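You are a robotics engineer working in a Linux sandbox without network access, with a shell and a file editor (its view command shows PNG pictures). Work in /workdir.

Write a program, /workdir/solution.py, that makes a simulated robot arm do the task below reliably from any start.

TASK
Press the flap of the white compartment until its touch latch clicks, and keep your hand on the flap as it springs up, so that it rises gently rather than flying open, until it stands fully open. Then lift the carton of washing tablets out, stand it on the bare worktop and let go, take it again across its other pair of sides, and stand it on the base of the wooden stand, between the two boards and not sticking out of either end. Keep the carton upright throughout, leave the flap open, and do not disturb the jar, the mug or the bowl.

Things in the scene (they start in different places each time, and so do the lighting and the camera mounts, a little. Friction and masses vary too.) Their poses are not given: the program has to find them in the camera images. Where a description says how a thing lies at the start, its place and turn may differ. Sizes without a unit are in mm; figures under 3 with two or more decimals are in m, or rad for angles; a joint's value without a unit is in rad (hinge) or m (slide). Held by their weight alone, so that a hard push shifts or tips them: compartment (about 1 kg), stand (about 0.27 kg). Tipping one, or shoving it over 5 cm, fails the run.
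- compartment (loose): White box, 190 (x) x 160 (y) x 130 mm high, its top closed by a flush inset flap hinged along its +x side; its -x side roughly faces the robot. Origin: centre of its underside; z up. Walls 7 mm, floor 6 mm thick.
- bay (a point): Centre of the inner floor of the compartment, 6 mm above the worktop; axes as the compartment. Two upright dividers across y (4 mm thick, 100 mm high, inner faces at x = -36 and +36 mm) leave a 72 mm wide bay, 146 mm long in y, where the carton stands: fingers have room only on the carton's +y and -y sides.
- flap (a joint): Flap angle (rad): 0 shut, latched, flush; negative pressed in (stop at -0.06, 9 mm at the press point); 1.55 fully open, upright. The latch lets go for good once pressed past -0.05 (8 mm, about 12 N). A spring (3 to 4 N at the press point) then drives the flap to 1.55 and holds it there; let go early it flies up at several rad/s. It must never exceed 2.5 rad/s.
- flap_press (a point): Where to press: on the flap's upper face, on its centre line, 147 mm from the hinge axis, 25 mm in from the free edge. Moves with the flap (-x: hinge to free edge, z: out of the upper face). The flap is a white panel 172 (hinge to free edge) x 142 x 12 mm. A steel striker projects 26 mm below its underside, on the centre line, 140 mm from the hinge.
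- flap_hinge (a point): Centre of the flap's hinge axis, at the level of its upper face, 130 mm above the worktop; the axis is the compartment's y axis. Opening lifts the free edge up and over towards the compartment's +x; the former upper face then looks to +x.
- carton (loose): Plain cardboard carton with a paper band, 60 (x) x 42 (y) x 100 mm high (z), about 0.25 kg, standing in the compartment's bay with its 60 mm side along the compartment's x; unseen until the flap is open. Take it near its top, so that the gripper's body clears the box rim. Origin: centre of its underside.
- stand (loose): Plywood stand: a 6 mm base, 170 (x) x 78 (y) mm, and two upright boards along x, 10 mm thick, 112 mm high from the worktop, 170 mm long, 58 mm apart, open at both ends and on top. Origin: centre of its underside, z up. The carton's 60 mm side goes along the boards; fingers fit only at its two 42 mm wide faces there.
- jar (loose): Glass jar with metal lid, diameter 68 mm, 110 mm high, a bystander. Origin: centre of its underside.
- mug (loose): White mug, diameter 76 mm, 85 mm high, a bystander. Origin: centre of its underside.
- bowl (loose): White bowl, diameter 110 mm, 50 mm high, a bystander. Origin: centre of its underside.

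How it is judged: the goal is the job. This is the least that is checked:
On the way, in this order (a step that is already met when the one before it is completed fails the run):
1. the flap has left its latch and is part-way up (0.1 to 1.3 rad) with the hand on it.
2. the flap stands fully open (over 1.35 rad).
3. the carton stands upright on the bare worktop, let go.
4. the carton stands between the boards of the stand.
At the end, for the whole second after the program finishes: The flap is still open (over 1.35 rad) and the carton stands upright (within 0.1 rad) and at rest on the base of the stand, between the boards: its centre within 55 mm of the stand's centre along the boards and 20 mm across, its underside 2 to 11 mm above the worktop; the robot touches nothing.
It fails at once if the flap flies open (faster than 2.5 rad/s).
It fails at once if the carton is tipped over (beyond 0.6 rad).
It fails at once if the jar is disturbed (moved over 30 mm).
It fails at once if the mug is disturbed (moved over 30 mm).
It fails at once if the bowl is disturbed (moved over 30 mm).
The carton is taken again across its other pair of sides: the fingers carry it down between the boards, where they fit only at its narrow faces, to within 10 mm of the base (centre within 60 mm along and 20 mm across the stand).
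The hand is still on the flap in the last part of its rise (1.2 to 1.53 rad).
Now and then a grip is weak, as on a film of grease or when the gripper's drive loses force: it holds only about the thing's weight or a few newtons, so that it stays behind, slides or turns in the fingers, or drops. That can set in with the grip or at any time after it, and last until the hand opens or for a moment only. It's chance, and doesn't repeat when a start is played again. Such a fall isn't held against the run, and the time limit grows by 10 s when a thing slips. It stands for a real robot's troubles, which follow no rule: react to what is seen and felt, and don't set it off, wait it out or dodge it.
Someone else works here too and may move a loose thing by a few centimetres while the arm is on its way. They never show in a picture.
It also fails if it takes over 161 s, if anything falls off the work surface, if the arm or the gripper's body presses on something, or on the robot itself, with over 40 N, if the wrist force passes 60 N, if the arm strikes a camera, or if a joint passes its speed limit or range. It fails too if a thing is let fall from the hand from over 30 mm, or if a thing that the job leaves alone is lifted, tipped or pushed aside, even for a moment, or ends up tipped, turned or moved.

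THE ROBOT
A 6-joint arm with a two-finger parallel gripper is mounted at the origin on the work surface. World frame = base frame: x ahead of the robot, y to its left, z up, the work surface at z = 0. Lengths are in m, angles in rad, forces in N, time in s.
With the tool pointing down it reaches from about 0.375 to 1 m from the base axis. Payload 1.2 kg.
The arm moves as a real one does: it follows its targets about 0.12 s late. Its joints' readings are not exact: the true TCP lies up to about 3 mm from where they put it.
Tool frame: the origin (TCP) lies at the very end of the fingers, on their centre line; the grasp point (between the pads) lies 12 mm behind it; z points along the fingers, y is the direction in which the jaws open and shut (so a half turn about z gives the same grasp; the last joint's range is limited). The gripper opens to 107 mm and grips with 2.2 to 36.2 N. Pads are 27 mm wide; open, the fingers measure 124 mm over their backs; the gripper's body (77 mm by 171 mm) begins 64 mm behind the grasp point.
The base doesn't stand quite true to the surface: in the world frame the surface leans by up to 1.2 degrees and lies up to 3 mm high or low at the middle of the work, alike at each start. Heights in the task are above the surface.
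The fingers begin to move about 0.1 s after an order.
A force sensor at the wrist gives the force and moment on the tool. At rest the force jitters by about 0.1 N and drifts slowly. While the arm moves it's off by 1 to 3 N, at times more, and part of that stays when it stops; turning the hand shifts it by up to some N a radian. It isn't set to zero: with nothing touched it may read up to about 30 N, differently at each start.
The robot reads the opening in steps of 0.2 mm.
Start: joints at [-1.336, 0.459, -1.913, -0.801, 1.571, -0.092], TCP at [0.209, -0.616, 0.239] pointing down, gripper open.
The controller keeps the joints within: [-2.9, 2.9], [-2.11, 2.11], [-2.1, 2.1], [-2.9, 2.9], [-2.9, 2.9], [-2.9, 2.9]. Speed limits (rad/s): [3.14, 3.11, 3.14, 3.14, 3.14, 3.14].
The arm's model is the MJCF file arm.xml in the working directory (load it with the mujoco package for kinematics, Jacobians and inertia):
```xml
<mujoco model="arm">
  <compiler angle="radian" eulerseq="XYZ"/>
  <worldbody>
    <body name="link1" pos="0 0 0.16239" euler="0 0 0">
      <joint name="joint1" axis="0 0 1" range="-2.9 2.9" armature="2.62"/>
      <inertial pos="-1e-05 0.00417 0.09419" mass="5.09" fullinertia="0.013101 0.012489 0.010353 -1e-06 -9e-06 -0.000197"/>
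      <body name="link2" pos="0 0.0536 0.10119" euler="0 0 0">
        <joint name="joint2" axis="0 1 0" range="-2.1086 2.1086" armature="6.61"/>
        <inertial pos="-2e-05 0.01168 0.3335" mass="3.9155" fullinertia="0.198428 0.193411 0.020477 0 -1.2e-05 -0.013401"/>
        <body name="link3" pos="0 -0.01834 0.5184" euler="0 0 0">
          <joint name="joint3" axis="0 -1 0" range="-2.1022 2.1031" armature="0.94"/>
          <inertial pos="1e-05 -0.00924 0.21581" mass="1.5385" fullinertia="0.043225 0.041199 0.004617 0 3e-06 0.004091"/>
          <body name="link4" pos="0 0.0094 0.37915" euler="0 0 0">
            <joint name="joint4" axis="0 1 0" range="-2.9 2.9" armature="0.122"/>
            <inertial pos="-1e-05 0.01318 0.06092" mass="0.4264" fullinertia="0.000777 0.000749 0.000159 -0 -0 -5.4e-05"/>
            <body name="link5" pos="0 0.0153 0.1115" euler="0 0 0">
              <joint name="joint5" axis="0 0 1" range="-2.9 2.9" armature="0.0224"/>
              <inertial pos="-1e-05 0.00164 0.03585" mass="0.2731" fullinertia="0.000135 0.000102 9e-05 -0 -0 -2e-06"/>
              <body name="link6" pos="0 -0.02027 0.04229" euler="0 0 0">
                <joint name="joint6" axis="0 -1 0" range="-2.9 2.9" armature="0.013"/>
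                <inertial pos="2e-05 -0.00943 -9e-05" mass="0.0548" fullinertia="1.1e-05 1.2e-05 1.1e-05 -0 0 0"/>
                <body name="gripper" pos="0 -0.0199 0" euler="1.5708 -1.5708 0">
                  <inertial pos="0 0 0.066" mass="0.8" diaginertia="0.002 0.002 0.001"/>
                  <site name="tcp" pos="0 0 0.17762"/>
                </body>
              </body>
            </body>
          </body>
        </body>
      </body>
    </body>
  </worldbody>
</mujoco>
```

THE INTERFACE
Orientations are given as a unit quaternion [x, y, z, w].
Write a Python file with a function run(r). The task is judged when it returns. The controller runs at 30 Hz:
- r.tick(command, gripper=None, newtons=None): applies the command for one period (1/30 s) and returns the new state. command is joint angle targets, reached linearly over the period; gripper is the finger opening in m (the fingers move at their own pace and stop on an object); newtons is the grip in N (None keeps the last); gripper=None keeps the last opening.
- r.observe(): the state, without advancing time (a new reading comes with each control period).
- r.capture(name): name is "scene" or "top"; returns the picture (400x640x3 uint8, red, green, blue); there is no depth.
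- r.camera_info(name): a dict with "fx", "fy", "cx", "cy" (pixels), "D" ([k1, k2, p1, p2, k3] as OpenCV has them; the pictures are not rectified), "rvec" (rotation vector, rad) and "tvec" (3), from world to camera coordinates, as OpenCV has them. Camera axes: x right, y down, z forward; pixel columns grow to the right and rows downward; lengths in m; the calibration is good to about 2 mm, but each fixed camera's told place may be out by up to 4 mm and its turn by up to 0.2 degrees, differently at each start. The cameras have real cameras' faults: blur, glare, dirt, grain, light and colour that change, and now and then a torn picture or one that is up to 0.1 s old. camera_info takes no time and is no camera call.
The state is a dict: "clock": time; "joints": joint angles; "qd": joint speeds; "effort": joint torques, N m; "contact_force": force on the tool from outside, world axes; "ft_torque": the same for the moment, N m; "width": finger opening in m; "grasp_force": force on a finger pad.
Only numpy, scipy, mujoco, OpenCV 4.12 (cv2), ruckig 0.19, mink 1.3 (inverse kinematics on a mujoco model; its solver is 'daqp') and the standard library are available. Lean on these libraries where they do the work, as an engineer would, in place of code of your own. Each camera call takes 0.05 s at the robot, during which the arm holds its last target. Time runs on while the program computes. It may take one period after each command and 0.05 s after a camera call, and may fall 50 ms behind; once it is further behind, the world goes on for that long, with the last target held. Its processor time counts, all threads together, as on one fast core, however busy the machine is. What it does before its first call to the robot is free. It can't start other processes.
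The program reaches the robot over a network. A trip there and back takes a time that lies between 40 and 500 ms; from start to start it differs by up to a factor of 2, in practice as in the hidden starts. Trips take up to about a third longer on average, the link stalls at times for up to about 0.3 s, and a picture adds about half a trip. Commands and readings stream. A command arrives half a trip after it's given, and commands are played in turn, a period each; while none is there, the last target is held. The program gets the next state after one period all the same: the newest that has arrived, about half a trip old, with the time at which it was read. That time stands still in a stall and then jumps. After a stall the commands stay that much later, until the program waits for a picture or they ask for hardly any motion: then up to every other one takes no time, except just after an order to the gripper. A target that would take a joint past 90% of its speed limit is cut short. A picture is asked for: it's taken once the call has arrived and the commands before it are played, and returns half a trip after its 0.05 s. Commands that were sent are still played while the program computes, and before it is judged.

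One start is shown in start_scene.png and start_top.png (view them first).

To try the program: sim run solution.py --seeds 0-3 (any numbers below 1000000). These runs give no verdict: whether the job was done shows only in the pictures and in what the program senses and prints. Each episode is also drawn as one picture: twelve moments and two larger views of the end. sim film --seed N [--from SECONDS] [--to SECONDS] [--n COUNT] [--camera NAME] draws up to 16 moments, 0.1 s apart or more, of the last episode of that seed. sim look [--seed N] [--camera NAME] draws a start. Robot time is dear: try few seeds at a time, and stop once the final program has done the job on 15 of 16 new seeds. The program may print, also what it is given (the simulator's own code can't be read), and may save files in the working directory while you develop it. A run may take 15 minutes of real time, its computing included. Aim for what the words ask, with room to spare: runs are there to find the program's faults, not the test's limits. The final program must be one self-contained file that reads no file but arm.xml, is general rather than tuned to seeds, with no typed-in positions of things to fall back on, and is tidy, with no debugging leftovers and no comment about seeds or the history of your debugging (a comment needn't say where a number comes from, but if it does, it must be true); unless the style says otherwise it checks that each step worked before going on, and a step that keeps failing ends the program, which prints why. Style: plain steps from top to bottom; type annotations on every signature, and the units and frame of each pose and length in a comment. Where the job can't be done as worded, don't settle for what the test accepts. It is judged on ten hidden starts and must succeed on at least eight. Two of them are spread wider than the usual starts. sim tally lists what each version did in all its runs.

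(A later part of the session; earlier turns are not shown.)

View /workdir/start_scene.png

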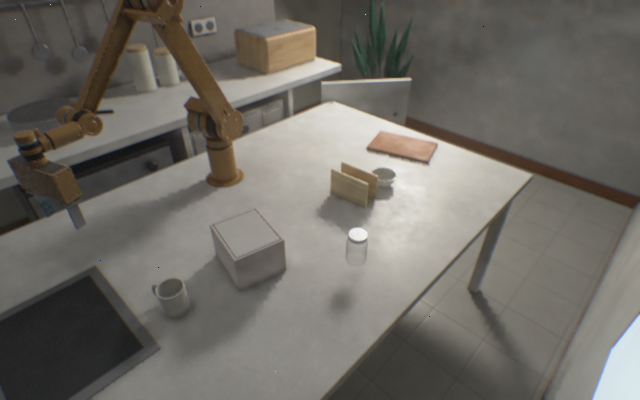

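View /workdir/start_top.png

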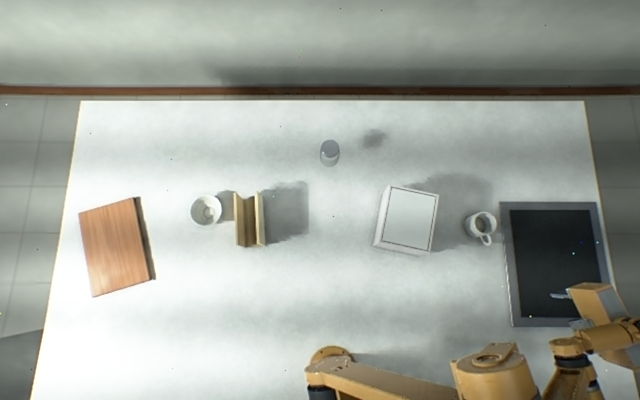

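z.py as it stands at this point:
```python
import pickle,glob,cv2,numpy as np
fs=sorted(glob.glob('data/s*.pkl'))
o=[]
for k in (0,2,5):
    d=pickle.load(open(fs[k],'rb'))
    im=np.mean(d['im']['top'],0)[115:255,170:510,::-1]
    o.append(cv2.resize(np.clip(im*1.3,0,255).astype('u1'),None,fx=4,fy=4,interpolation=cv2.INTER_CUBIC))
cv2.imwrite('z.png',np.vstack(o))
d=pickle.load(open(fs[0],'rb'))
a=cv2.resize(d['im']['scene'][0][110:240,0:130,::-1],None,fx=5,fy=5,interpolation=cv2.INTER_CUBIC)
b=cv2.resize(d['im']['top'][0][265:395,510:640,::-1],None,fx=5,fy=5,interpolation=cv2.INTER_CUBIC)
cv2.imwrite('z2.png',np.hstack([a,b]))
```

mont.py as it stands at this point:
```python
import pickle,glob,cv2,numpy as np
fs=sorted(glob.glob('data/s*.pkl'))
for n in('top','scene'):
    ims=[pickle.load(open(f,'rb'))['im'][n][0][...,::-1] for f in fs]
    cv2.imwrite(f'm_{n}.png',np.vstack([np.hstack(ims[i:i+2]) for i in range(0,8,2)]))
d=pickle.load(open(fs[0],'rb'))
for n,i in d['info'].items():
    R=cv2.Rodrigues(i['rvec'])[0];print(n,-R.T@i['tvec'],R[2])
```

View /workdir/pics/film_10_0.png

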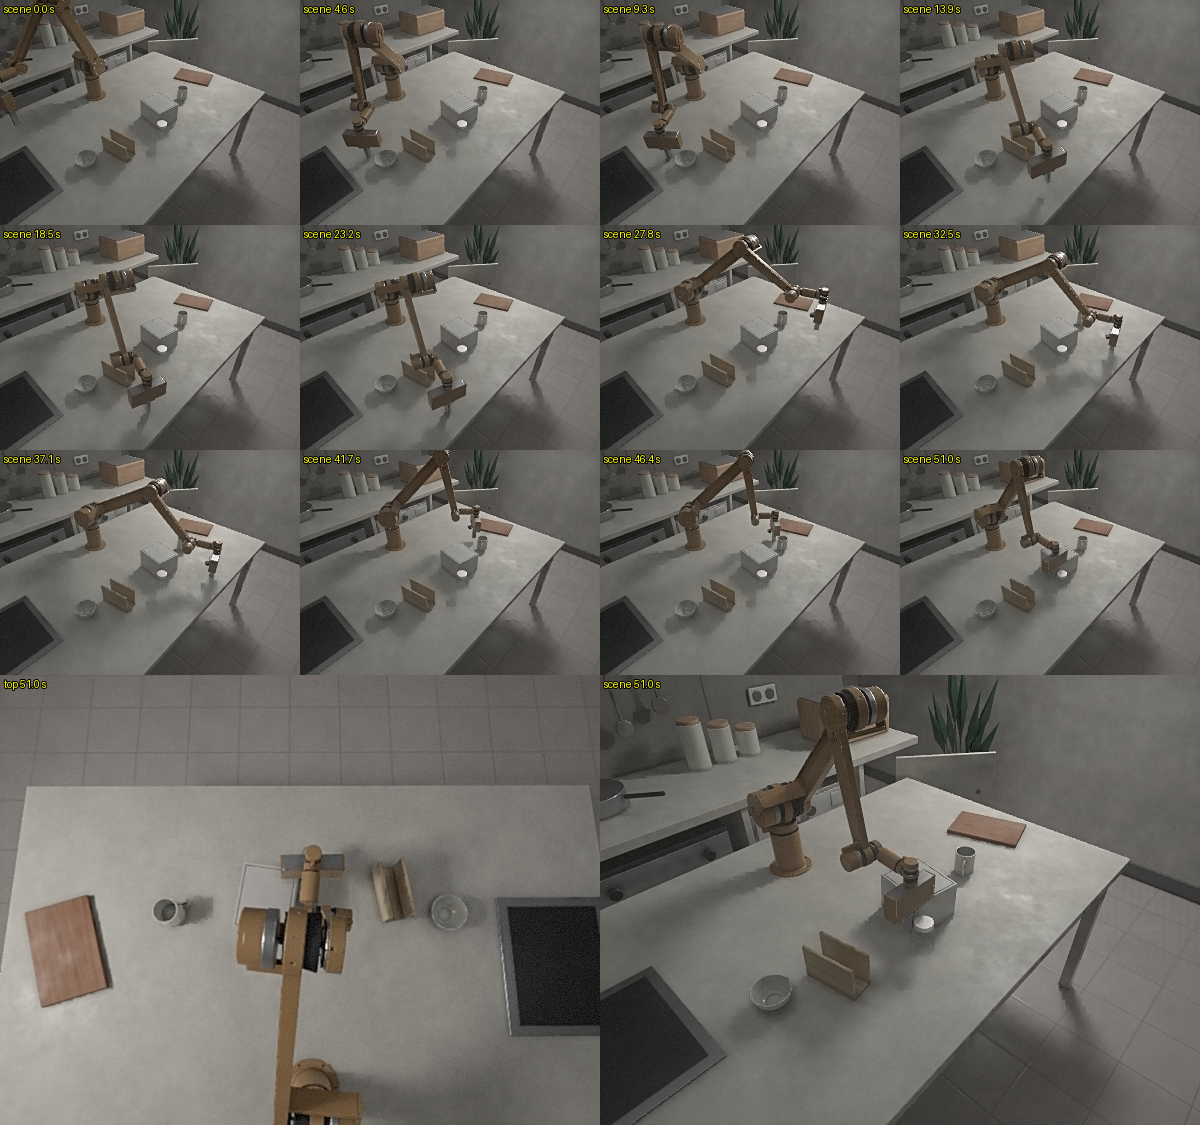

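```bash
cd /workdir; cat > vis.py <<'E'
from __future__ import annotations
from dataclasses import dataclass
import cv2, numpy as np
from scipy.optimize import minimize
from scipy.spatial.transform import Rotation
cv2.setNumThreads(1)
Array = np.ndarray
TOP_R = Rotation.from_rotvec([0.0045, 0.011, 0.0]).as_matrix()
TOP_T = np.array([0.0, 0.0, 0.0032])

def turn(yaw, pitch=0.0):
    return Rotation.from_euler("ZY", [yaw, pitch]).as_matrix()
def place(pose, pts):
    return np.asarray(pts) @ turn(pose[3]).T + pose[:3]

@dataclass
class Block:
    centre: Array
    half: Array
    axes: Array
    def at(self, pose): return Block(place(pose, self.centre), self.half, turn(pose[3]) @ self.axes)
    def edges(self):
        c = np.array([[x,y,z] for x in (-1,1) for y in (-1,1) for z in (-1,1)])
        p = self.centre + (c*self.half) @ self.axes.T
        return [(p[i],p[j]) for i in range(8) for j in range(i) if np.abs(c[i]-c[j]).sum()==2]
    def hides(self, pts, eye):
        a = (pts-self.centre) @ self.axes
        d = (eye-pts) @ self.axes + 1e-12
        h = self.half-2e-4
        t0, t1 = (-h-a)/d, (h-a)/d
        return np.maximum(np.minimum(t0,t1).max(1),0) < np.minimum(np.maximum(t0,t1).min(1),1)
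def block(x,y,z):
    b=np.array([x,y,z])/1000
    return Block(b.mean(1), np.abs(b[:,1]-b[:,0])/2, np.eye(3))
def rectangle(x,y,z):
    p=np.array([[x,y,z],[-x,y,z],[-x,-y,z],[x,-y,z]])/1000
    return list(zip(p,np.roll(p,1,0)))
class Shape:
    def __init__(self, solids, edges, seams=(), step=0.008):
        self.solids=solids
        P,T,S=[],[],[]
        for k,(a,b) in enumerate([*edges,*seams]):
            L=np.linalg.norm(b-a); n=max(1,round(L/step))
            P+= [a+(b-a)*(i+.5)/n for i in range(n)]; T+=[(b-a)/L]*n; S+=[k>=len(edges)]*n
        self.points,self.along,self.seam=np.array(P),np.array(T),np.array(S)
shell=block((-95,95),(-80,80),(0,130))
SHUT=Shape([shell],shell.edges(),rectangle(87,72,130),0.01)
boards=[block((-85,85),(s*29,s*39),(0,112)) for s in(-1,1)]
base=block((-85,85),(-39,39),(0,6))
STAND=Shape([*boards,base],[*boards[0].edges(),*boards[1].edges(),*rectangle(85,29,6)])

class View:
    def __init__(self, info, image, blocks=()):
        R=cv2.Rodrigues(np.asarray(info['rvec'],float))[0]
        self.R=R@TOP_R; self.t=R@TOP_T+info['tvec']; self.eye=-self.R.T@self.t
        self.info=info; self.blocks=list(blocks); self.image=image
        self.log=np.log(image.astype(np.float32)+12)
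        s=cv2.GaussianBlur(self.log,(0,0),0.7)
        grey=s.mean(2); 
        wood=cv2.GaussianBlur(s[...,0]-s[...,2],(0,0),.6)
        self.wood=wood
        ch=np.dstack([grey,wood*1.0])
        gx=cv2.Sobel(ch,-1,1,0,scale=1/8); gy=cv2.Sobel(ch,-1,0,1,scale=1/8)
        self.grad=np.dstack([gx,gy])
        self.curve=np.dstack([cv2.Sobel(grey,-1,*o,scale=1/4) for o in((2,0),(1,1),(0,2))])
    def project(self,pts):
        c=pts@self.R.T+self.t
        x,y=c[...,0]/c[...,2],c[...,1]/c[...,2]
        k1,k2,p1,p2,k3=self.info['D']; r=x*x+y*y; f=1+r*(k1+r*(k2+r*k3))
        u=x*f+2*p1*x*y+p2*(r+2*x*x); v=y*f+p1*(r+2*y*y)+2*p2*x*y
        return np.stack([u*self.info['fx']+self.info['cx'],v*self.info['fy']+self.info['cy']],-1).astype(np.float32)
    def visible(self,shape,pose):
        pts=place(pose,shape.points); hid=np.zeros(len(pts),bool)
        for b in [*(s.at(pose) for s in shape.solids),*self.blocks]: hid|=b.hides(pts,self.eye)
        return ~hid
    def match(self,shape,pose,shifts,seen):
        pts=place(pose,shape.points[seen]); uv=self.project(pts)
        t=self.project(pts+0.01*shape.along[seen]@turn(pose[3]).T)-uv
        w=np.linalg.norm(t,axis=1)+1e-6; tx,ty=(t/w[:,None]).T
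        J=np.stack([self.project(pts+e)-uv for e in np.eye(3)*0.02])/0.02
        at=uv+(shifts.astype(np.float32)@J.reshape(3,-1)).reshape(len(shifts),-1,2)
        mode=cv2.INTER_CUBIC if len(shifts)<200 else cv2.INTER_LINEAR
        g=cv2.remap(self.grad,at,None,mode)
        across=np.hypot(g[...,2]*tx-g[...,0]*ty,g[...,3]*tx-g[...,1]*ty)
        along=np.hypot(g[...,0]*tx+g[...,2]*ty,g[...,1]*tx+g[...,3]*ty)
        e=np.maximum(across-along,0)
        seam=shape.seam[seen]
        if seam.any():
            h=cv2.remap(self.curve,np.ascontiguousarray(at[:,seam]),None,mode); a,b=tx[seam],ty[seam]
            e[:,seam]=np.maximum(h[...,0]*b*b-2*h[...,1]*a*b+h[...,2]*a*a,0)
        w=w*np.where(seam,3,1)
        return (e/(e+0.04))@w/w.sum()
def grid(reach,step):
    a=np.arange(-reach,reach+step/2,step)
    return np.array([[x,y,0] for x in a for y in a])
def search(view,shape,guess,reach,swing,step=0.003,ystep=0.04):
    shifts=grid(reach,step); best=(-1,guess)
    for dy in np.arange(-swing,swing+ystep/2,ystep):
        pose=guess+[0,0,0,dy]
        s=view.match(shape,pose,shifts,view.visible(shape,pose)); k=s.argmax()
        if s[k]>best[0]: best=(s[k],pose+[*shifts[k],0])
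    return best
def fit(view,shape,guess,reach,swing):
    s,p=search(view,shape,guess,reach,swing)
    s,p=search(view,shape,p,0.004,0.04,0.001,0.01)
    return search(view,shape,p,0.001,0.008,0.00025,0.004)
RES=0.003
PLAN=np.stack(np.meshgrid(np.arange(0.25,1.0,RES),np.arange(-0.75,0.75,RES),indexing='ij'),-1)
def plan(view,im,z):
    return cv2.remap(im,view.project(np.dstack([PLAN,np.full(PLAN.shape[:2],z)])),None,cv2.INTER_LINEAR)
def find_box(view):
    r=np.maximum(view.curve[...,0]+view.curve[...,2],0); r=plan(view,r/(r+.04),0.13)
    r=cv2.GaussianBlur(r,(0,0),.7); r-=cv2.GaussianBlur(r,(0,0),3)
    best=(-1,None)
    for yaw in np.arange(-np.pi/2,np.pi/2,0.04):
        k=np.zeros((81,81),np.uint8)
        c=place(np.array([0,0,0,yaw]),[a for a,_ in rectangle(87,72,0)])
        cv2.polylines(k,[np.round((c[:,1::-1]/RES+40)*16).astype(np.int32)],True,255,1,cv2.LINE_AA,4)
        s=cv2.filter2D(r,-1,k.astype(np.float32)/k.sum()); i=np.unravel_index(s.argmax(),s.shape)
        if s[i]>best[0]: best=(s[i],np.array([*PLAN[i],0,yaw]))
    return best
def wood_spots(view,z,size):
    w=plan(view,view.wood,z); w=np.clip(w-np.median(w),0,.35)
    s=cv2.GaussianBlur(w,(0,0),size/RES)-1.5*cv2.GaussianBlur(w,(0,0),2.5*size/RES)+.5*cv2.GaussianBlur(w,(0,0),size/RES)
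    pk=np.argwhere((s==cv2.dilate(s,np.ones((31,31))))&(s>.03))
    return sorted([(s[tuple(i)],PLAN[tuple(i)]) for i in pk],key=lambda a:-a[0])
def draw(view,shape,pose,R=60,Z=4):
    uv=view.project(place(pose,shape.points[view.visible(shape,pose)]))
    c=np.round(view.project(place(pose,[0,0,.06]))).astype(int)
    im=cv2.getRectSubPix(view.image,(2*R+1,2*R+1),(float(c[0]),float(c[1])))
    im=cv2.resize(np.clip(im*(150/np.median(im)),0,255).astype('u1'),None,fx=Z,fy=Z,interpolation=cv2.INTER_CUBIC)[...,::-1].copy()
    for p in (uv-c+R+.5)*Z-.5: cv2.circle(im,tuple(np.round(p*16).astype(int)),12,(0,0,255),-1,cv2.LINE_AA,4)
    return im
if __name__=='__main__':
    import pickle,glob,time
    np.set_printoptions(precision=4,suppress=True)
    o=[]
    for f in sorted(glob.glob('data/s*.pkl')):
        D=pickle.load(open(f,'rb'));print(f)
        T=[View(D['info']['top'],i) for i in D['im']['top']];S=[View(D['info']['scene'],i) for i in D['im']['scene']]
        t=time.time();s,b=find_box(T[0]);print(' box',s,b,time.time()-t)
        t=time.time();c=wood_spots(T[0],.06,.035)
        r=[fit(T[0],STAND,np.array([*p,0,0]),.03,1.57) for _,p in c[:3]];print(' st',[(round(float(a),2),p.round(2),round(float(x[0]),2)) for (a,p),x in zip(c,r)],time.time()-t)
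        st=max(r,key=lambda a:a[0])[1]
        row=[]
        for sh,p in((SHUT,b),(STAND,st)):
            for V in(T,S):
                rr=[fit(v,sh,p,.018,.08) for v in V];P=np.array([x[1] for x in rr]);print('   ',np.array([x[0] for x in rr]).round(2),P.mean(0),np.ptp(P,axis=0))
                row.append(draw(V[0],sh,P[0],48,4))
        o.append(np.hstack(row))
    cv2.imwrite('z.png',np.vstack(o[:4]));cv2.imwrite('z2.png',np.vstack(o[4:]))
E
OMP_NUM_THREADS=1 python vis.py
```

View /workdir/z.png

```text
data/s0_938.pkl
 box 0.2306907 [ 0.559  -0.267   0.     -0.2908] 1.0889806747436523
 st [(0.25, array([0.57, 0.32]), 0.68), (0.12, array([0.34, 0.65]), 0.37), (0.09, array([0.5 , 0.69]), 0.26)] 2.082974910736084
    [0.7 0.7 0.7] [ 0.559  -0.267   0.     -0.3055] [0.    0.    0.    0.002]
    [0.5 0.5 0.5] [ 0.5585 -0.265   0.     -0.3108] [0. 0. 0. 0.]
    [0.68 0.68 0.68] [ 0.5748  0.317   0.     -0.2473] [0.    0.    0.    0.004]
    [0.6 0.6 0.6] [ 0.5747  0.3142  0.     -0.226 ] [0.0005 0.0002 0.     0.    ]
data/s1_934.pkl
 box 0.26331124 [ 0.553  -0.162   0.      0.3892] 0.8586664199829102
 st [(0.25, array([0.64, 0.16]), 0.59), (0.19, array([0.49, 0.73]), 0.24), (0.14, array([0.35, 0.66]), 0.39)] 1.6330432891845703
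    [0.69 0.69 0.69] [ 0.552  -0.1605  0.      0.3992] [0. 0. 0. 0.]
    [0.52 0.52 0.52] [ 0.5565 -0.1677  0.      0.3932] [0. 0. 0. 0.]
    [0.59 0.59 0.59] [ 0.6482  0.1473  0.     -0.04  ] [0.0002 0.     0.     0.    ]
    [0.66 0.66 0.66] [ 0.6569  0.145   0.     -0.0787] [0.0003 0.0005 0.     0.002 ]
data/s2_932.pkl
 box 0.17307158 [ 0.421  -0.633   0.     -0.0108] 0.8406388759613037
 st [(0.27, array([ 0.57, -0.25]), 0.62), (0.18, array([0.5 , 0.71]), 0.2), (0.14, array([0.35, 0.65]), 0.38)] 1.6426589488983154
    [0.44 0.43 0.43] [ 0.4183 -0.6322  0.      0.0165] [0.0008 0.001  0.     0.004 ]
    [0.2  0.18 0.21] [ 0.4122 -0.6475  0.     -0.0488] [0.0187 0.0112 0.     0.124 ]
    [0.62 0.62 0.62] [ 0.5775 -0.2527  0.      0.16  ] [0. 0. 0. 0.]
    [0.63 0.64 0.64] [ 0.566  -0.2467  0.      0.1587] [0.001  0.0005 0.     0.02  ]
data/s3_933.pkl
 box 0.21023735 [0.478  0.312  0.     0.1892] 0.8791394233703613
 st [(0.26, array([ 0.63, -0.18]), 0.62), (0.18, array([0.5 , 0.71]), 0.23), (0.14, array([0.35, 0.65]), 0.42)] 1.64048171043396
    [0.74 0.74 0.74] [0.4768 0.3118 0.     0.1832] [0. 0. 0. 0.]
    [0.32 0.32 0.32] [0.471  0.315  0.     0.1852] [0. 0. 0. 0.]
    [0.62 0.62 0.62] [ 0.6373 -0.1801  0.     -0.3013] [0.0005 0.0003 0.     0.004 ]
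    [0.61 0.61 0.61] [ 0.6322 -0.1777  0.     -0.3213] [0.0005 0.0005 0.     0.004 ]
data/s4_2136.pkl
 box 0.21494336 [ 0.487  -0.306   0.     -0.3708] 0.8387112617492676
 st [(0.24, array([0.63, 0.21]), 0.64), (0.18, array([0.49, 0.72]), 0.2), (0.14, array([0.35, 0.66]), 0.32)] 1.600705862045288
    [0.71 0.71 0.71] [ 0.4876 -0.3074  0.     -0.3535] [0.0005 0.0003 0.     0.004 ]
    [0.53 0.53 0.52] [ 0.4884 -0.3096  0.     -0.3475] [0.0003 0.0003 0.     0.006 ]
    [0.64 0.65 0.65] [ 0.6432  0.2055  0.     -0.33  ] [0.0002 0.     0.     0.    ]
    [0.63 0.63 0.62] [ 0.6437  0.2016  0.     -0.3313] [0.0017 0.001  0.     0.018 ]
data/s5_2139.pkl
 box 0.23717733 [0.511  0.201  0.     0.2692] 0.8076701164245605
 st [(0.27, array([ 0.56, -0.21]), 0.55), (0.18, array([0.49, 0.7 ]), 0.26), (0.14, array([0.35, 0.64]), 0.42)] 1.6197822093963623
    [0.69 0.69 0.69] [0.5128 0.2003 0.     0.2545] [0.    0.    0.    0.002]
    [0.36 0.36 0.36] [0.5169 0.187  0.     0.2632] [0.0002 0.     0.     0.    ]
    [0.55 0.55 0.55] [ 0.5688 -0.2178  0.     -0.1307] [0.0035 0.0003 0.     0.016 ]
    [0.68 0.68 0.68] [ 0.5707 -0.2127  0.     -0.1167] [0.0005 0.0005 0.     0.002 ]
data/s6_2106.pkl
 box 0.173211 [ 0.508   0.234   0.     -0.0108] 0.8326563835144043
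 st [(0.26, array([ 0.64, -0.22]), 0.6), (0.14, array([0.34, 0.65]), 0.37), (0.12, array([0.49, 0.68]), 0.26)] 1.6439900398254395
    [0.69 0.69 0.7 ] [ 0.5094  0.2352  0.     -0.0061] [0.0002 0.0003 0.     0.002 ]
    [0.37 0.36 0.37] [0.5041 0.2399 0.     0.0005] [0.0002 0.0003 0.     0.004 ]
    [0.6  0.61 0.61] [ 0.6475 -0.2205  0.     -0.24  ] [0. 0. 0. 0.]
    [0.62 0.62 0.62] [ 0.6503 -0.2155  0.     -0.234 ] [0. 0. 0. 0.]
data/s7_2142.pkl
 box 0.21971765 [ 0.526  -0.21    0.     -0.3308] 0.7999036312103271
 st [(0.26, array([0.44, 0.18]), 0.68), (0.18, array([0.49, 0.7 ]), 0.26)] 1.0081589221954346
    [0.69 0.69 0.69] [ 0.5276 -0.21    0.     -0.3108] [0.0002 0.     0.     0.    ]
    [0.52 0.52 0.52] [ 0.5253 -0.2055  0.     -0.3181] [0.    0.    0.    0.004]
    [0.68 0.68 0.68] [0.4423 0.1783 0.     0.2227] [0.001 0.    0.    0.004]
    [0.63 0.64 0.64] [0.4428 0.1833 0.     0.234 ] [0.0002 0.0003 0.     0.    ]
```

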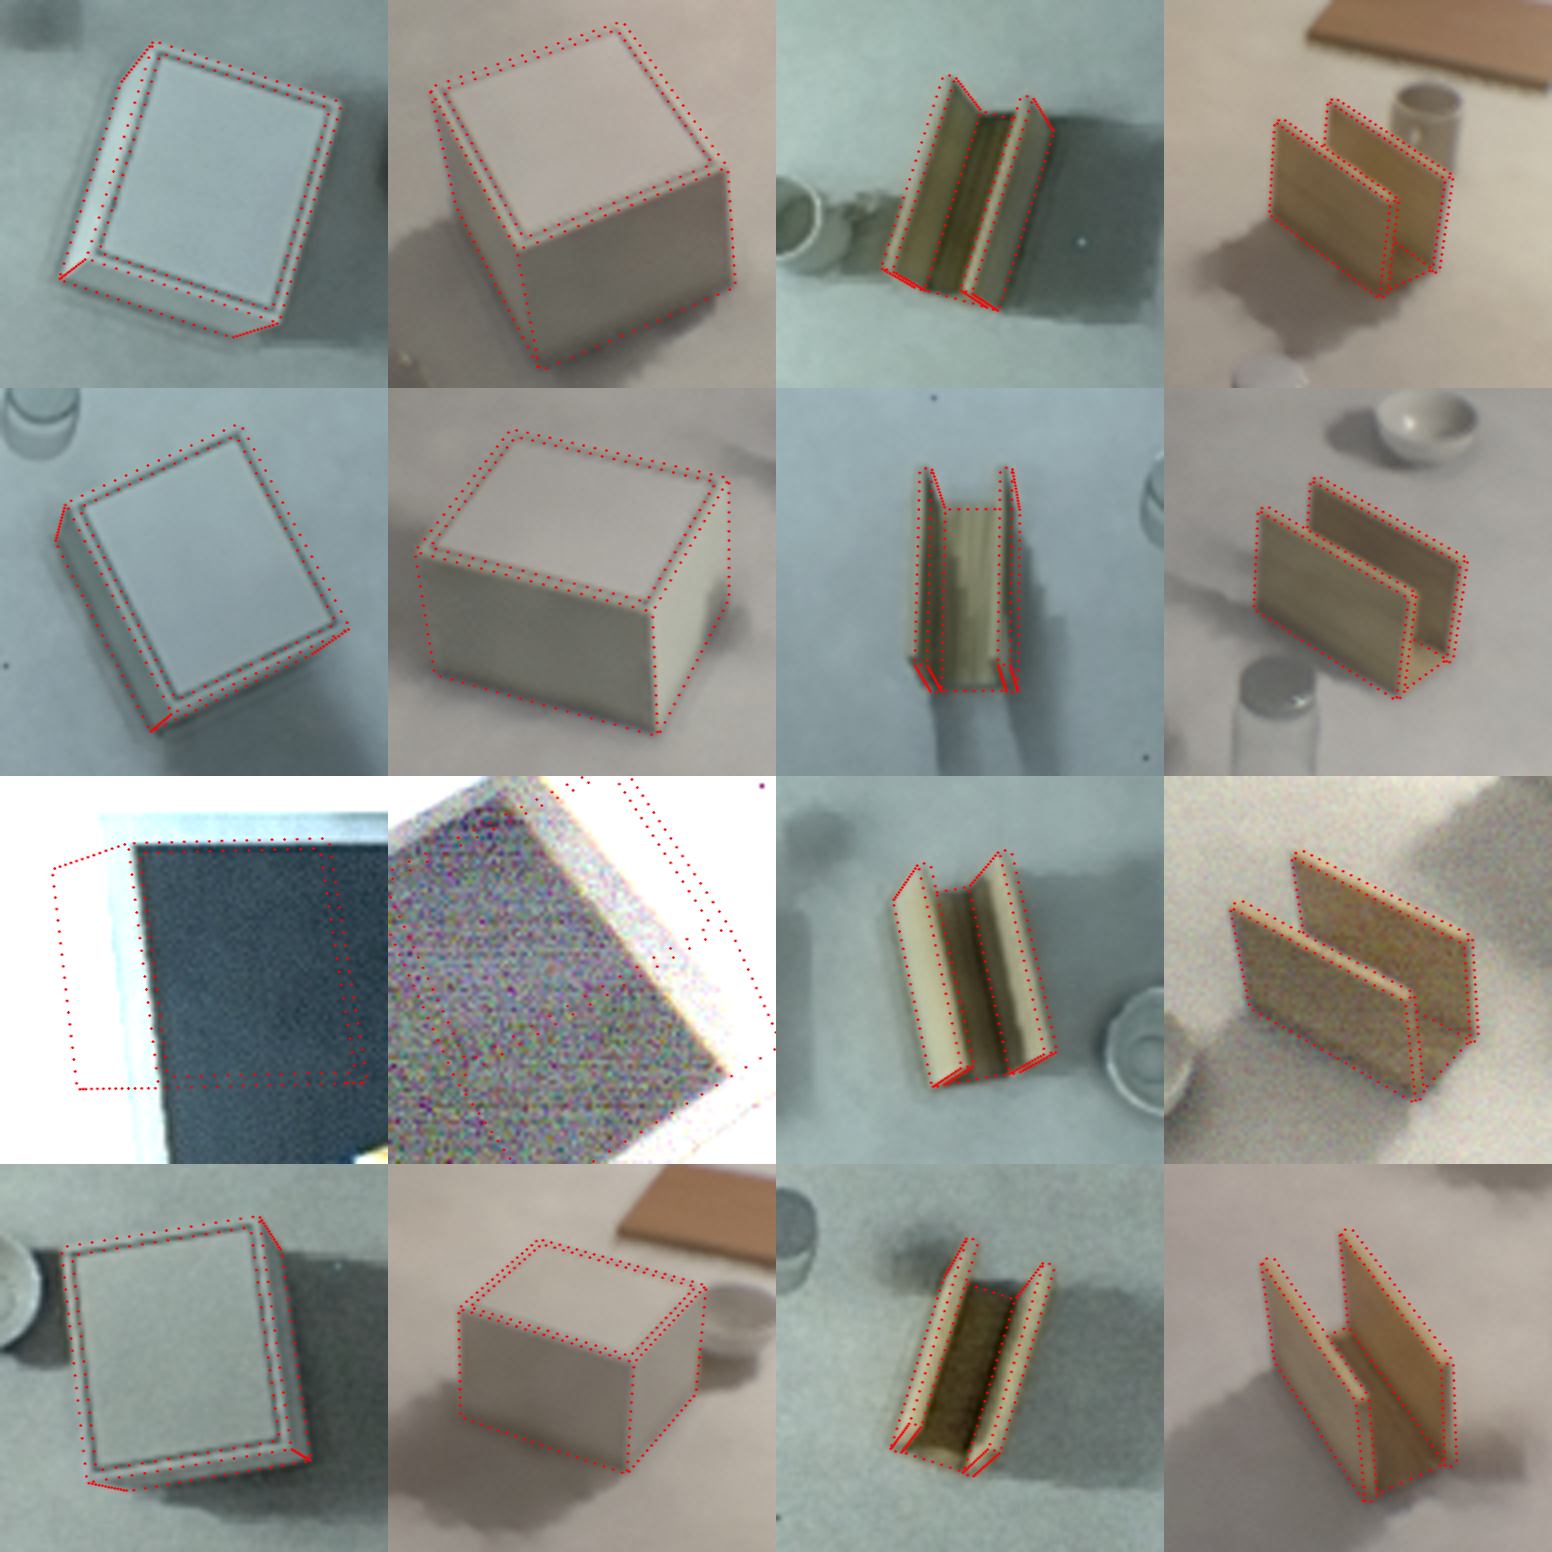

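```bash
cd /workdir; cat > z.py <<'E'
from vis import *
import pickle,glob
P=[[.5748,.317],[.6482,.1473],[.5775,-.2527],[.6373,-.18],[.643,.2055],[.5688,-.2178],[.6475,-.22],[.442,.178]]
o=[]
for f,p in zip(sorted(glob.glob('data/s*.pkl')),P):
    D=pickle.load(open(f,'rb'));row=[]
    for n in('top','scene'):
        v=View(D['info'][n],D['im'][n][0]);c=np.round(v.project(np.array([*p,.06]))).astype(int)
        im=v.image[c[1]-40:c[1]+40,c[0]-40:c[0]+40].astype('f4');im/=np.median(im,axis=(0,1))
        ch=im[...,0]-im[...,2]
        for a in(im[...,::-1]*150,np.dstack([ch*500+60]*3)): row.append(cv2.resize(np.clip(a,0,255).astype('u1'),None,fx=4,fy=4,interpolation=cv2.INTER_CUBIC))
    o.append(np.hstack(row))
cv2.imwrite('z.png',np.vstack([o[i] for i in(0,1,2,3,5)]))
E
python z.py
```

View /workdir/z.png

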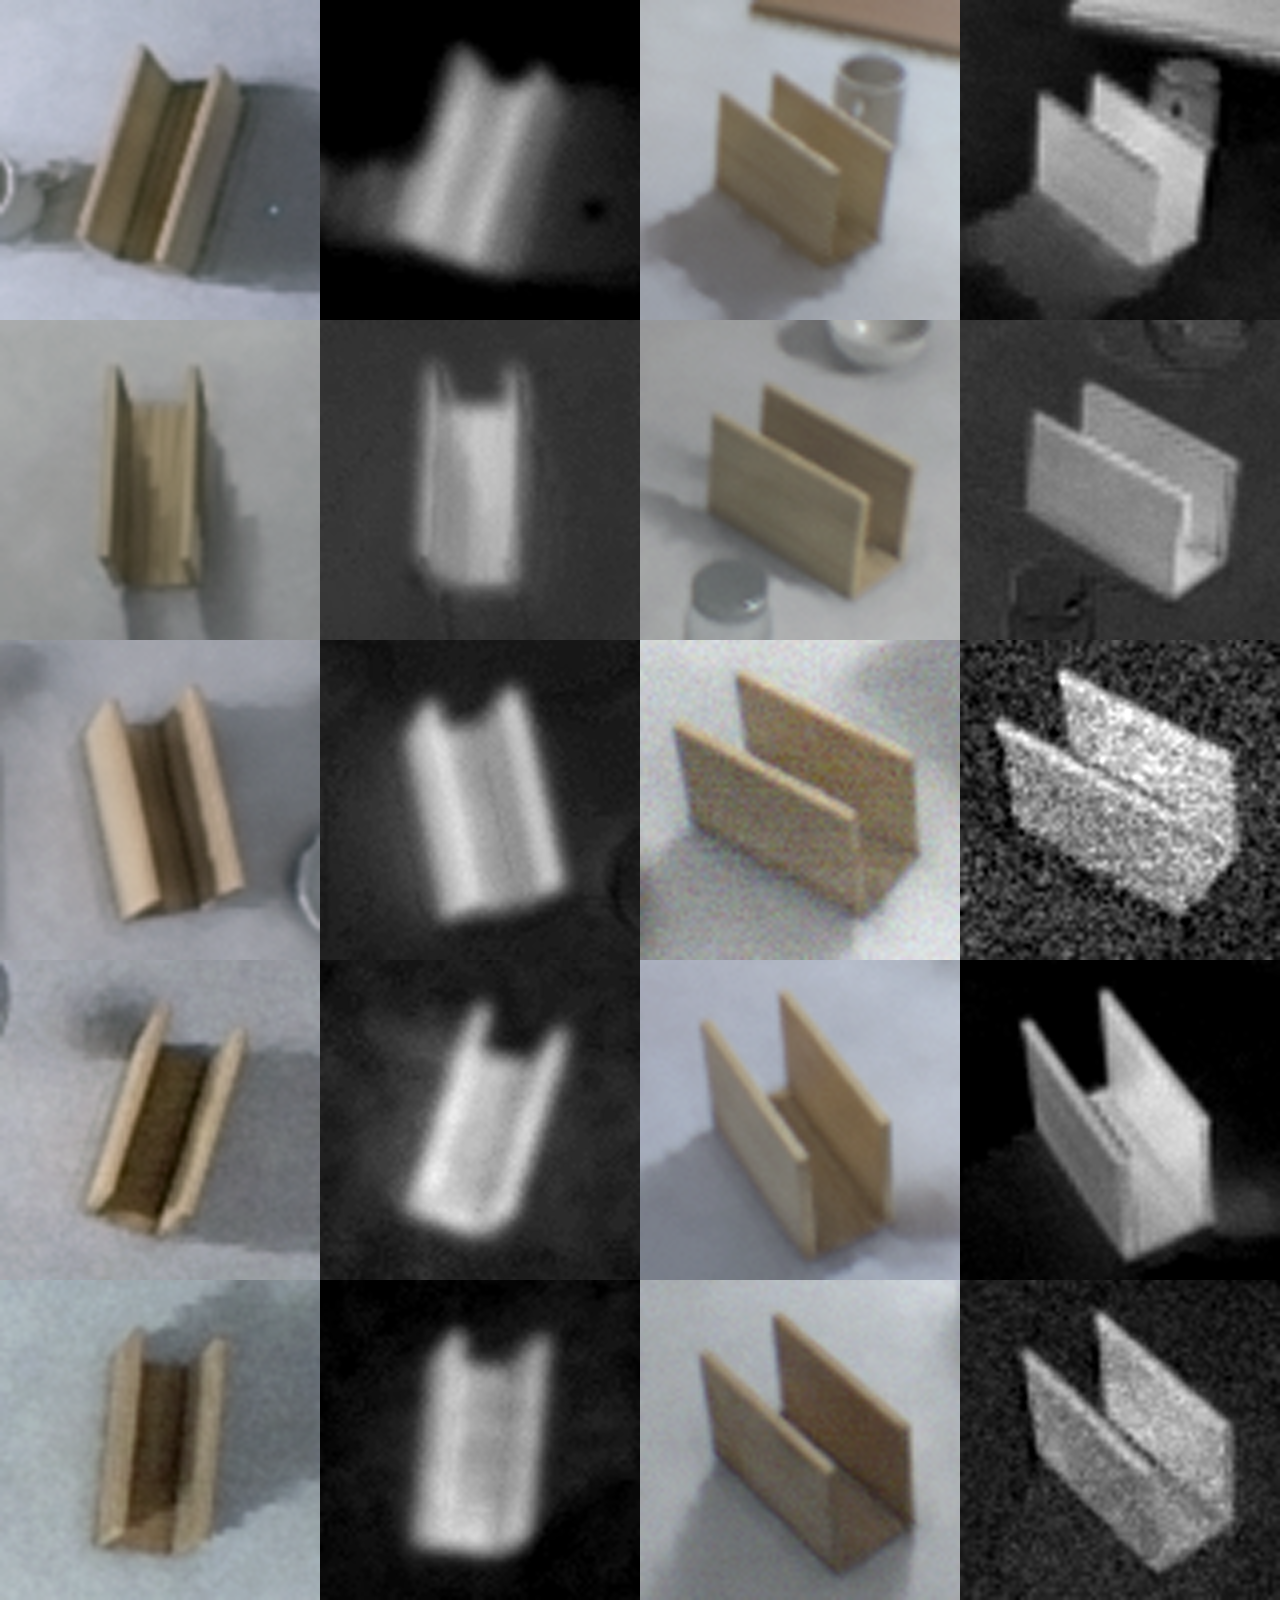

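```bash
cd /workdir; python - <<'E'
s=open('vis.py').read()
a=s.index("        self.log=");b=s.index("    def project")
s=s[:a]+'''        im=cv2.GaussianBlur(image.astype(np.float32),(0,0),0.6)
        bg=cv2.resize(cv2.medianBlur(cv2.resize(image,None,fx=.25,fy=.25,interpolation=cv2.INTER_AREA),35),image.shape[1::-1]).astype(np.float32)+5
        im/=cv2.GaussianBlur(bg,(0,0),6)
        grey=im.mean(2); self.wood=cv2.GaussianBlur(im[...,0]-im[...,2],(0,0),0.8)
        ch=np.dstack([grey,self.wood])
        gx=cv2.Sobel(ch,-1,1,0,scale=1/8); gy=cv2.Sobel(ch,-1,0,1,scale=1/8)
        self.grad=np.dstack([gx,gy])
        self.curve=np.dstack([cv2.Sobel(grey,-1,*o,scale=1/4) for o in((2,0),(1,1),(0,2))])
    def outline(self,blocks):
        m=np.zeros(self.wood.shape,np.uint8)
        for b in blocks:
            h=cv2.convexHull(self.project(np.concatenate(b.edges())))
            cv2.fillConvexPoly(m,np.round(h*16).astype(np.int32),1,cv2.LINE_8,4)
        return m
'''+s[b:]
a=s.index("        across=np.hypot");b=s.index("        seam=shape.seam")
s=s[:a]+'''        across=g[...,2]*tx-g[...,0]*ty
        e=np.maximum(np.abs(across)-np.abs(g[...,0]*tx+g[...,2]*ty),0)
        n=np.stack([-ty,tx],1)
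        if shape is STAND and POL:
            inw=shape.points[seen].copy(); top=(np.abs(inw[:,2]-.112)<1e-4)&(np.abs(shape.along[seen][:,0])>.5); inw[:,1]=np.sign(inw[:,1])*.034
            sg=np.sign(((self.project(place(pose,inw))-uv)*n).sum(1))
        m=self.outline([s.at(pose) for s in shape.solids])
        side=cv2.remap(m,(uv+1.5*n)[None].astype('f4'),None,0)[0].astype('f4')-cv2.remap(m,(uv-1.5*n)[None].astype('f4'),None,0)[0]
        if shape is STAND and POL: e=np.where(top&(side==0)&(across*sg<0),0,e)
        c=(g[...,3]*tx-g[...,1]*ty)*side*(shape is STAND)
'''+s[b:]
s=s.replace("return (e/(e+0.04))@w/w.sum()","return (WL*e/(e+E0)+WC*c/(np.abs(c)+C0))@w/w.sum()")
s=s.replace("Array = np.ndarray","Array = np.ndarray\nPOL=0;WL=1;WC=1;E0=.03;C0=.03")
open('vis.py','w').write(s)
E
cat > ev.py <<'E'
import vis
from vis import *
import pickle,glob
np.set_printoptions(precision=1,suppress=True,linewidth=200)
B=[[.559,-.267,0,-.3],[.552,-.16,0,.4],[.55,.12,0,-.15],[.477,.312,0,.18],[.4876,-.3074,0,-.35],[.513,.2,0,.25],[.509,.235,0,0],[.5276,-.21,0,-.31]]
P=[[.5748,.317,0,-.24],[.6482,.1473,0,-.05],[.5775,-.2527,0,.16],[.6373,-.18,0,-.31],[.643,.2055,0,-.33],[.5688,-.2178,0,-.12],[.6475,-.22,0,-.24],[.442,.178,0,.23]]
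V=[];O=[]
for f,b in zip(sorted(glob.glob('data/s*.pkl')),B):
    D=pickle.load(open(f,'rb'));v=[View(D['info'][n],D['im'][n][0]) for n in('top','scene')];V.append(v)
    s,bt=fit(v[0],SHUT,np.array(b),.03,.1);s2,bs=fit(v[1],SHUT,bt,.018,.04);O.append(bs-bt);print(round(s,2),round(s2,2),(bs-bt)*1000)
ref=None
for POL,WL,WC,E0,C0 in[(1,1,2,.03,.03),(0,1,0,.03,.03),(1,1,0,.03,.03),(0,0,1,.03,.03),(0,1,2,.03,.03),(1,1,1,.03,.03),(1,1,4,.03,.1),(1,1,2,.1,.1)]:
    vis.POL,vis.WL,vis.WC,vis.E0,vis.C0=POL,WL,WC,E0,C0
    r=np.array([[fit(w,STAND,np.array(p),.015,.08)[1] for w in v] for v,p in zip(V,P)])
    if ref is None: ref=r
    lat=lambda d:np.array([-x[0]*np.sin(p[3])+x[1]*np.cos(p[3]) for x,p in zip(d,P)])*1000
    d=r[:,1]-r[:,0]-np.array(O)*[1,1,0,0]
    print(POL,WL,WC,E0,C0,'\n lat',lat(d),lat(d).std().round(2),'yaw',d[:,3]*1000,'\n   top',lat(r[:,0]-ref[:,0]),'scene',lat(r[:,1]-ref[:,1]))
E
OMP_NUM_THREADS=1 python ev.py
```

```text
0.79 0.58 [-0.2  2.   0.  -6. ]
0.74 0.61 [ 4.8 -7.3  0.  -6. ]
0.7 0.51 [-11.    7.3   0.   -4. ]
0.78 0.4 [-5.8  5.2  0.   0. ]
0.77 0.62 [ 0.8 -2.5  0.  10. ]
0.74 0.43 [  4.2 -12.    0.    0. ]
0.76 0.46 [-5.5  8.8  0.   0. ]
0.76 0.61 [ -2.2   4.3   0.  -10. ]
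1 1 2 0.03 0.03 
 lat [ -5.2  -1.3  -3.8  -2.8  -1.7  11.4 -10.5   0.6] 5.83 yaw [ 26. -30. -20.  -4.  16.  -8.  14.  10.] 
   top [0. 0. 0. 0. 0. 0. 0. 0.] scene [0. 0. 0. 0. 0. 0. 0. 0.]
0 1 0 0.03 0.03 
 lat [-4.3  4.5 -3.8 -2.  -1.7  9.3 -3.4  0.6] 4.44 yaw [ 16. -34.  -8. -20.  -4. -18.  20.  12.] 
   top [-0.4 -7.3 -1.4 -0.6 -0.4  1.2 -7.9 -0.5] scene [ 0.5 -1.5 -1.4  0.1 -0.4 -1.  -0.8 -0.5]
1 1 0 0.03 0.03 
 lat [ -4.3  -2.1 -12.2  -2.9  -1.5   7.1 -12.4   0.2] 6.01 yaw [ 16.   0. -12. -12.  -4.   6.  14.   8.] 
   top [-0.4 -0.7  7.   0.2 -0.4  3.3  1.2 -0.2] scene [ 0.5 -1.5 -1.4  0.1 -0.2 -1.  -0.8 -0.5]
0 0 1 0.03 0.03 
 lat [-9.4 -0.9 -2.2 -2.9 -3.3 15.  -3.1  0.8] 6.56 yaw [-38.  30. -76. -44. -68. -12.  -4.  26.] 
   top [ 0.7  1.8  0.5 -1.4  1.5 -1.9 -6.   1.2] scene [-3.4  2.2  2.  -1.5 -0.   1.7  1.3  1.4]
0 1 2 0.03 0.03 
 lat [-5.2 -1.3 -2.4 -2.4 -1.7 11.7 -2.9  0.6] 4.85 yaw [ 26. -30. -20.  -4.  16.  -8.  -2.  10.] 
   top [ 0.   0.  -1.4 -0.4  0.  -0.3 -7.6  0. ] scene [0. 0. 0. 0. 0. 0. 0. 0.]
1 1 1 0.03 0.03 
 lat [ -4.7  -1.3 -10.3  -2.5  -1.9  11.4 -11.    0.3] 6.53 yaw [ 26. -12. -28.  -4.   0.  -2.  26.   8.] 
   top [-0.2 -0.7  6.5  0.  -0.1 -0.2  0.2 -0.1] scene [ 0.3 -0.7  0.   0.3 -0.3 -0.2 -0.4 -0.4]
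1 1 4 0.03 0.1 
 lat [-5.1 -1.1 -3.5 -2.9 -1.6 11.7 -5.4  0.4] 5.13 yaw [ 22. -30. -28.  -8.  10.   0.  18.  10.] 
   top [ 0.   0.   0.   0.  -0.  -0.3 -5.   0.2] scene [ 0.1  0.2  0.3 -0.2  0.1  0.   0.   0. ]
1 1 2 0.1 0.1 
 lat [-5.2 -1.3 -3.4 -3.  -1.8 11.7 -5.  -0.8] 5.06 yaw [ 26. -26. -22.  -8.   8.   0.  26.   6.] 
   top [-0.1 -0.2  0.2 -0.2  0.3 -0.3 -5.3  0.7] scene [ 0.  -0.3  0.6 -0.5  0.2  0.   0.2 -0.6]
```

```bash
cd /workdir; cat > gen.py <<'E'
from vis import *
import vis,pickle,glob,time
from scipy.optimize import least_squares
def faces(view,shape,pose,u0,size,S=4):
    """label image by ray casting"""
    k=(np.arange(size*S)+.5)/S-.5
    uv=np.stack(np.meshgrid(k+u0[0],k+u0[1]),-1).reshape(-1,1,2)
    i=view.info;K=np.array([[i['fx'],0,i['cx']],[0,i['fy'],i['cy']],[0,0,1]])
    key=(id(view),tuple(u0))
    if key not in C:
        n=cv2.undistortPoints(uv,K,i['D'])[:,0];C[key]=(np.c_[n,np.ones(len(n))]@view.R).astype('f4')
    rays=C[key];lab=np.zeros(len(rays),int);near=np.full(len(rays),9.,'f4')
    for j,b in enumerate(shape.solids):
        b=b.at(pose);a=((view.eye-b.centre)@b.axes).astype('f4')[:,None];d=b.axes.T.astype('f4')@rays.T;h=b.half.astype('f4')[:,None]
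        t0,t1=(-h-a)/d,(h-a)/d;lo=np.minimum(t0,t1);t=lo.max(0);hit=(t<np.maximum(t0,t1).min(0))&(t<near)
        near[hit]=t[hit];lab[hit]=1+3*j+lo[:,hit].argmax(0)
    return lab.reshape(size*S,-1)
C={}
def cost(view,shape,pose,u0,size,im,sig,show=False):
    lab=faces(view,shape,pose,u0,size,3)
    cov=np.stack([cv2.resize((lab==k).astype('f4'),(size,size),interpolation=cv2.INTER_AREA) for k in range(1,10)],-1)
    tot=0;out=[]
    for c,(ch,sg,sc) in enumerate(zip(im,sig,SC)):
        A=cv2.GaussianBlur(cov,(0,0),sg)
        hp=lambda a:a-cv2.GaussianBlur(a,(0,0),HP[c])
        A=hp(A).reshape(-1,9);y=hp(ch).ravel();w=np.ones_like(y)
        for _ in range(3):
            x=np.linalg.solve((A.T*w)@A+1e-2*np.eye(9),(A.T*w)@y);r=y-A@x;w=1/np.sqrt(1+(r/sc)**2)
        tot+=np.sum(np.sqrt(1+(r/sc)**2));out+=[y.reshape(size,size),r.reshape(size,size)]
    return out if show else tot
SC=(.03,.01);HP=(2.5,6)
def gfit(view,p,sig):
    size=80;u0=np.round(view.project(place(p,[0,0,.056]))).astype(int)-40
    im=view.norm[u0[1]:u0[1]+size,u0[0]:u0[0]+size];im=[im.mean(2),im[...,0]-im[...,2]]
    mk=lambda z:np.r_[place(p,[z[0]*.001,z[1]*.001,0]),p[3]+z[2]*.01]
    f=lambda z:cost(view,STAND,mk(z),u0,size,im,sig)
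    prof=np.array([f([0,y,0]) for y in range(-10,11)]);y=prof.argmin()-10
    r=minimize(f,[0,y,0],method='Nelder-Mead',options=dict(initial_simplex=np.array([0,y,0])+np.vstack([np.zeros(3),2*np.eye(3)]),xatol=.2,fatol=5))
    return mk(r.x),r.x,prof-prof.min(),cost(view,STAND,mk(r.x),u0,size,im,sig,True)
np.set_printoptions(precision=1,suppress=True,linewidth=200)
P=[[.5748,.317,0,-.24],[.6482,.1473,0,-.05],[.5775,-.2527,0,.16],[.6373,-.18,0,-.31],[.643,.2055,0,-.33],[.5688,-.2178,0,-.12],[.6475,-.22,0,-.24],[.442,.178,0,.23]]
o=[];vis.WC=2
for f,p in zip(sorted(glob.glob('data/s*.pkl')),P):
    D=pickle.load(open(f,'rb'));row=[];R=[]
    for n,sig in(('top',(.8,1.8)),('scene',(1.,1.2))):
        v=View(D['info'][n],D['im'][n][0]);e=fit(v,STAND,np.array(p),.015,.08)[1]
        q,z,prof,ims=gfit(v,e,sig);print(n,z,prof.astype(int));R.append(q)
        row.append(draw(v,STAND,q,39,4)[:316,:316])
        if n=='top':row+=[cv2.resize(np.clip(np.dstack([a]*3)*400+128,0,255).astype('u1'),(316,316),interpolation=2) for a in ims[:2]]
    print('  diff',(R[1]-R[0])*1000)
    o.append(np.hstack(row))
cv2.imwrite('z.png',np.vstack([o[i] for i in(1,2,5,6)]))
E
sed -i 's/^        grey=im.mean(2); self.wood/        self.norm=im; grey=im.mean(2); self.wood/' vis.py; time OMP_NUM_THREADS=1 python gen.py
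```

View /workdir/z.png

```text
top [-1.3  0.3  0.6] [2510 2593 2452 2552 2427 2186 1800 1193  773  234    0    0  210  528  869 1185 1381 1685 1804 2053 2270]
scene [ 2.6 -1.1 -1.4] [2229 1958 1716 1462 1201  956  703  473  266  104   10    0   99  286  575  925 1290 1687 2088 2478 2870]
  diff [ 2.7 -5.6  0.   5.8]
top [-1.4 -1.1  1. ] [1658 1605 1538 1415 1221  953  659  379  138    0   96  346  603  875 1113 1251 1313 1313 1277 1261 1309]
scene [0.1 0.4 3.4] [3076 2728 2369 2014 1643 1237  885  565  283   96    0    5  113  310  571  892 1191 1511 1800 2089 2365]
  diff [ 4.9 -7.1  0.  -6.3]
top [0.1 5.8 0.2] [2421 2067 1579 1565 1274 1394 1425 1422 1397 1317 1224  832  861  634  486  548    0 1196  920 2183 2105]
scene [0.  0.9 1.7] [5503 4989 4469 3889 3269 2612 1917 1247  664  245    9    0  178  474  876 1287 1688 2070 2407 2724 3012]
  diff [-9.1  0.1  0.  -5.1]
top [ 1.1 -0.8 -0.6] [1772 1349 1110  930  725  549  374  203   63    0   56  287  544 1067 1720 2321 2988 3684 4409 4996 5800]
scene [ 2.2 -2.1 -1.3] [6288 5882 4604 4176 3241 2299 1419  418  167    0  227  584 1053 1571 1877 2646 2923 3651 4170 4820 5564]
  diff [ -5.1   1.2   0.  -11.2]
top [-1.8  0.3  1.3] [2246 2122 2017 1998 1877 1688 1264  896  518  184    0   84  267  456  705  916 1162 1179 1242 1335 1366]
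scene [ 1.6  1.1 -0.1] [2369 2138 1910 1685 1463 1233  993  738  487  266   88    0    0  107  297  556  871 1220 1592 1962 2312]
  diff [-1.  -2.8  0.   2.3]
top [ 1.  -0.4  0. ] [ 962 1090 1017  944  763  628  422  222  145    7    0   90  377  750 1200 1688 2232 2755 3271 3753 4263]
scene [ 0.3 -0.1  0. ] [6991 6345 5582 4099 3892 2304 2052 1238  574  218    0  493  780 1264 1700 2145 2595 2657 3458 3540 4320]
  diff [ 4.1  0.2  0.  -8.2]
top [-0.5  2.6  0.3] [2451 2523 2013 1576  838  672  600  526  468  376  298  256    0   11  113  320  793 1143 1563 2069 2665]
scene [ 0.4 -0.   0. ] [8723 8071 7317 5944 5559 3911 3453 2334 1312  497    0  358  819 1487 2212 2935 3584 3855 4648 4875 5598]
  diff [ 3.   1.1  0.  -4.7]
top [ 0.4  1.6 -0.1] [4224 3818 3400 2994 2601 2311 1958 1531 1155  715  296   11    0  219  550  894 1180 1397 1556 1671 1795]
scene [1.1 2.3 0.1] [2206 1395 1827 1657  908 1281 1088  893  694  200  398  275    0  111   47  173  293  451  636  873 1153]
  diff [-0.   6.1  0.  12.4]

real	0m23.392s
user	0m22.993s
sys	0m0.300s
```

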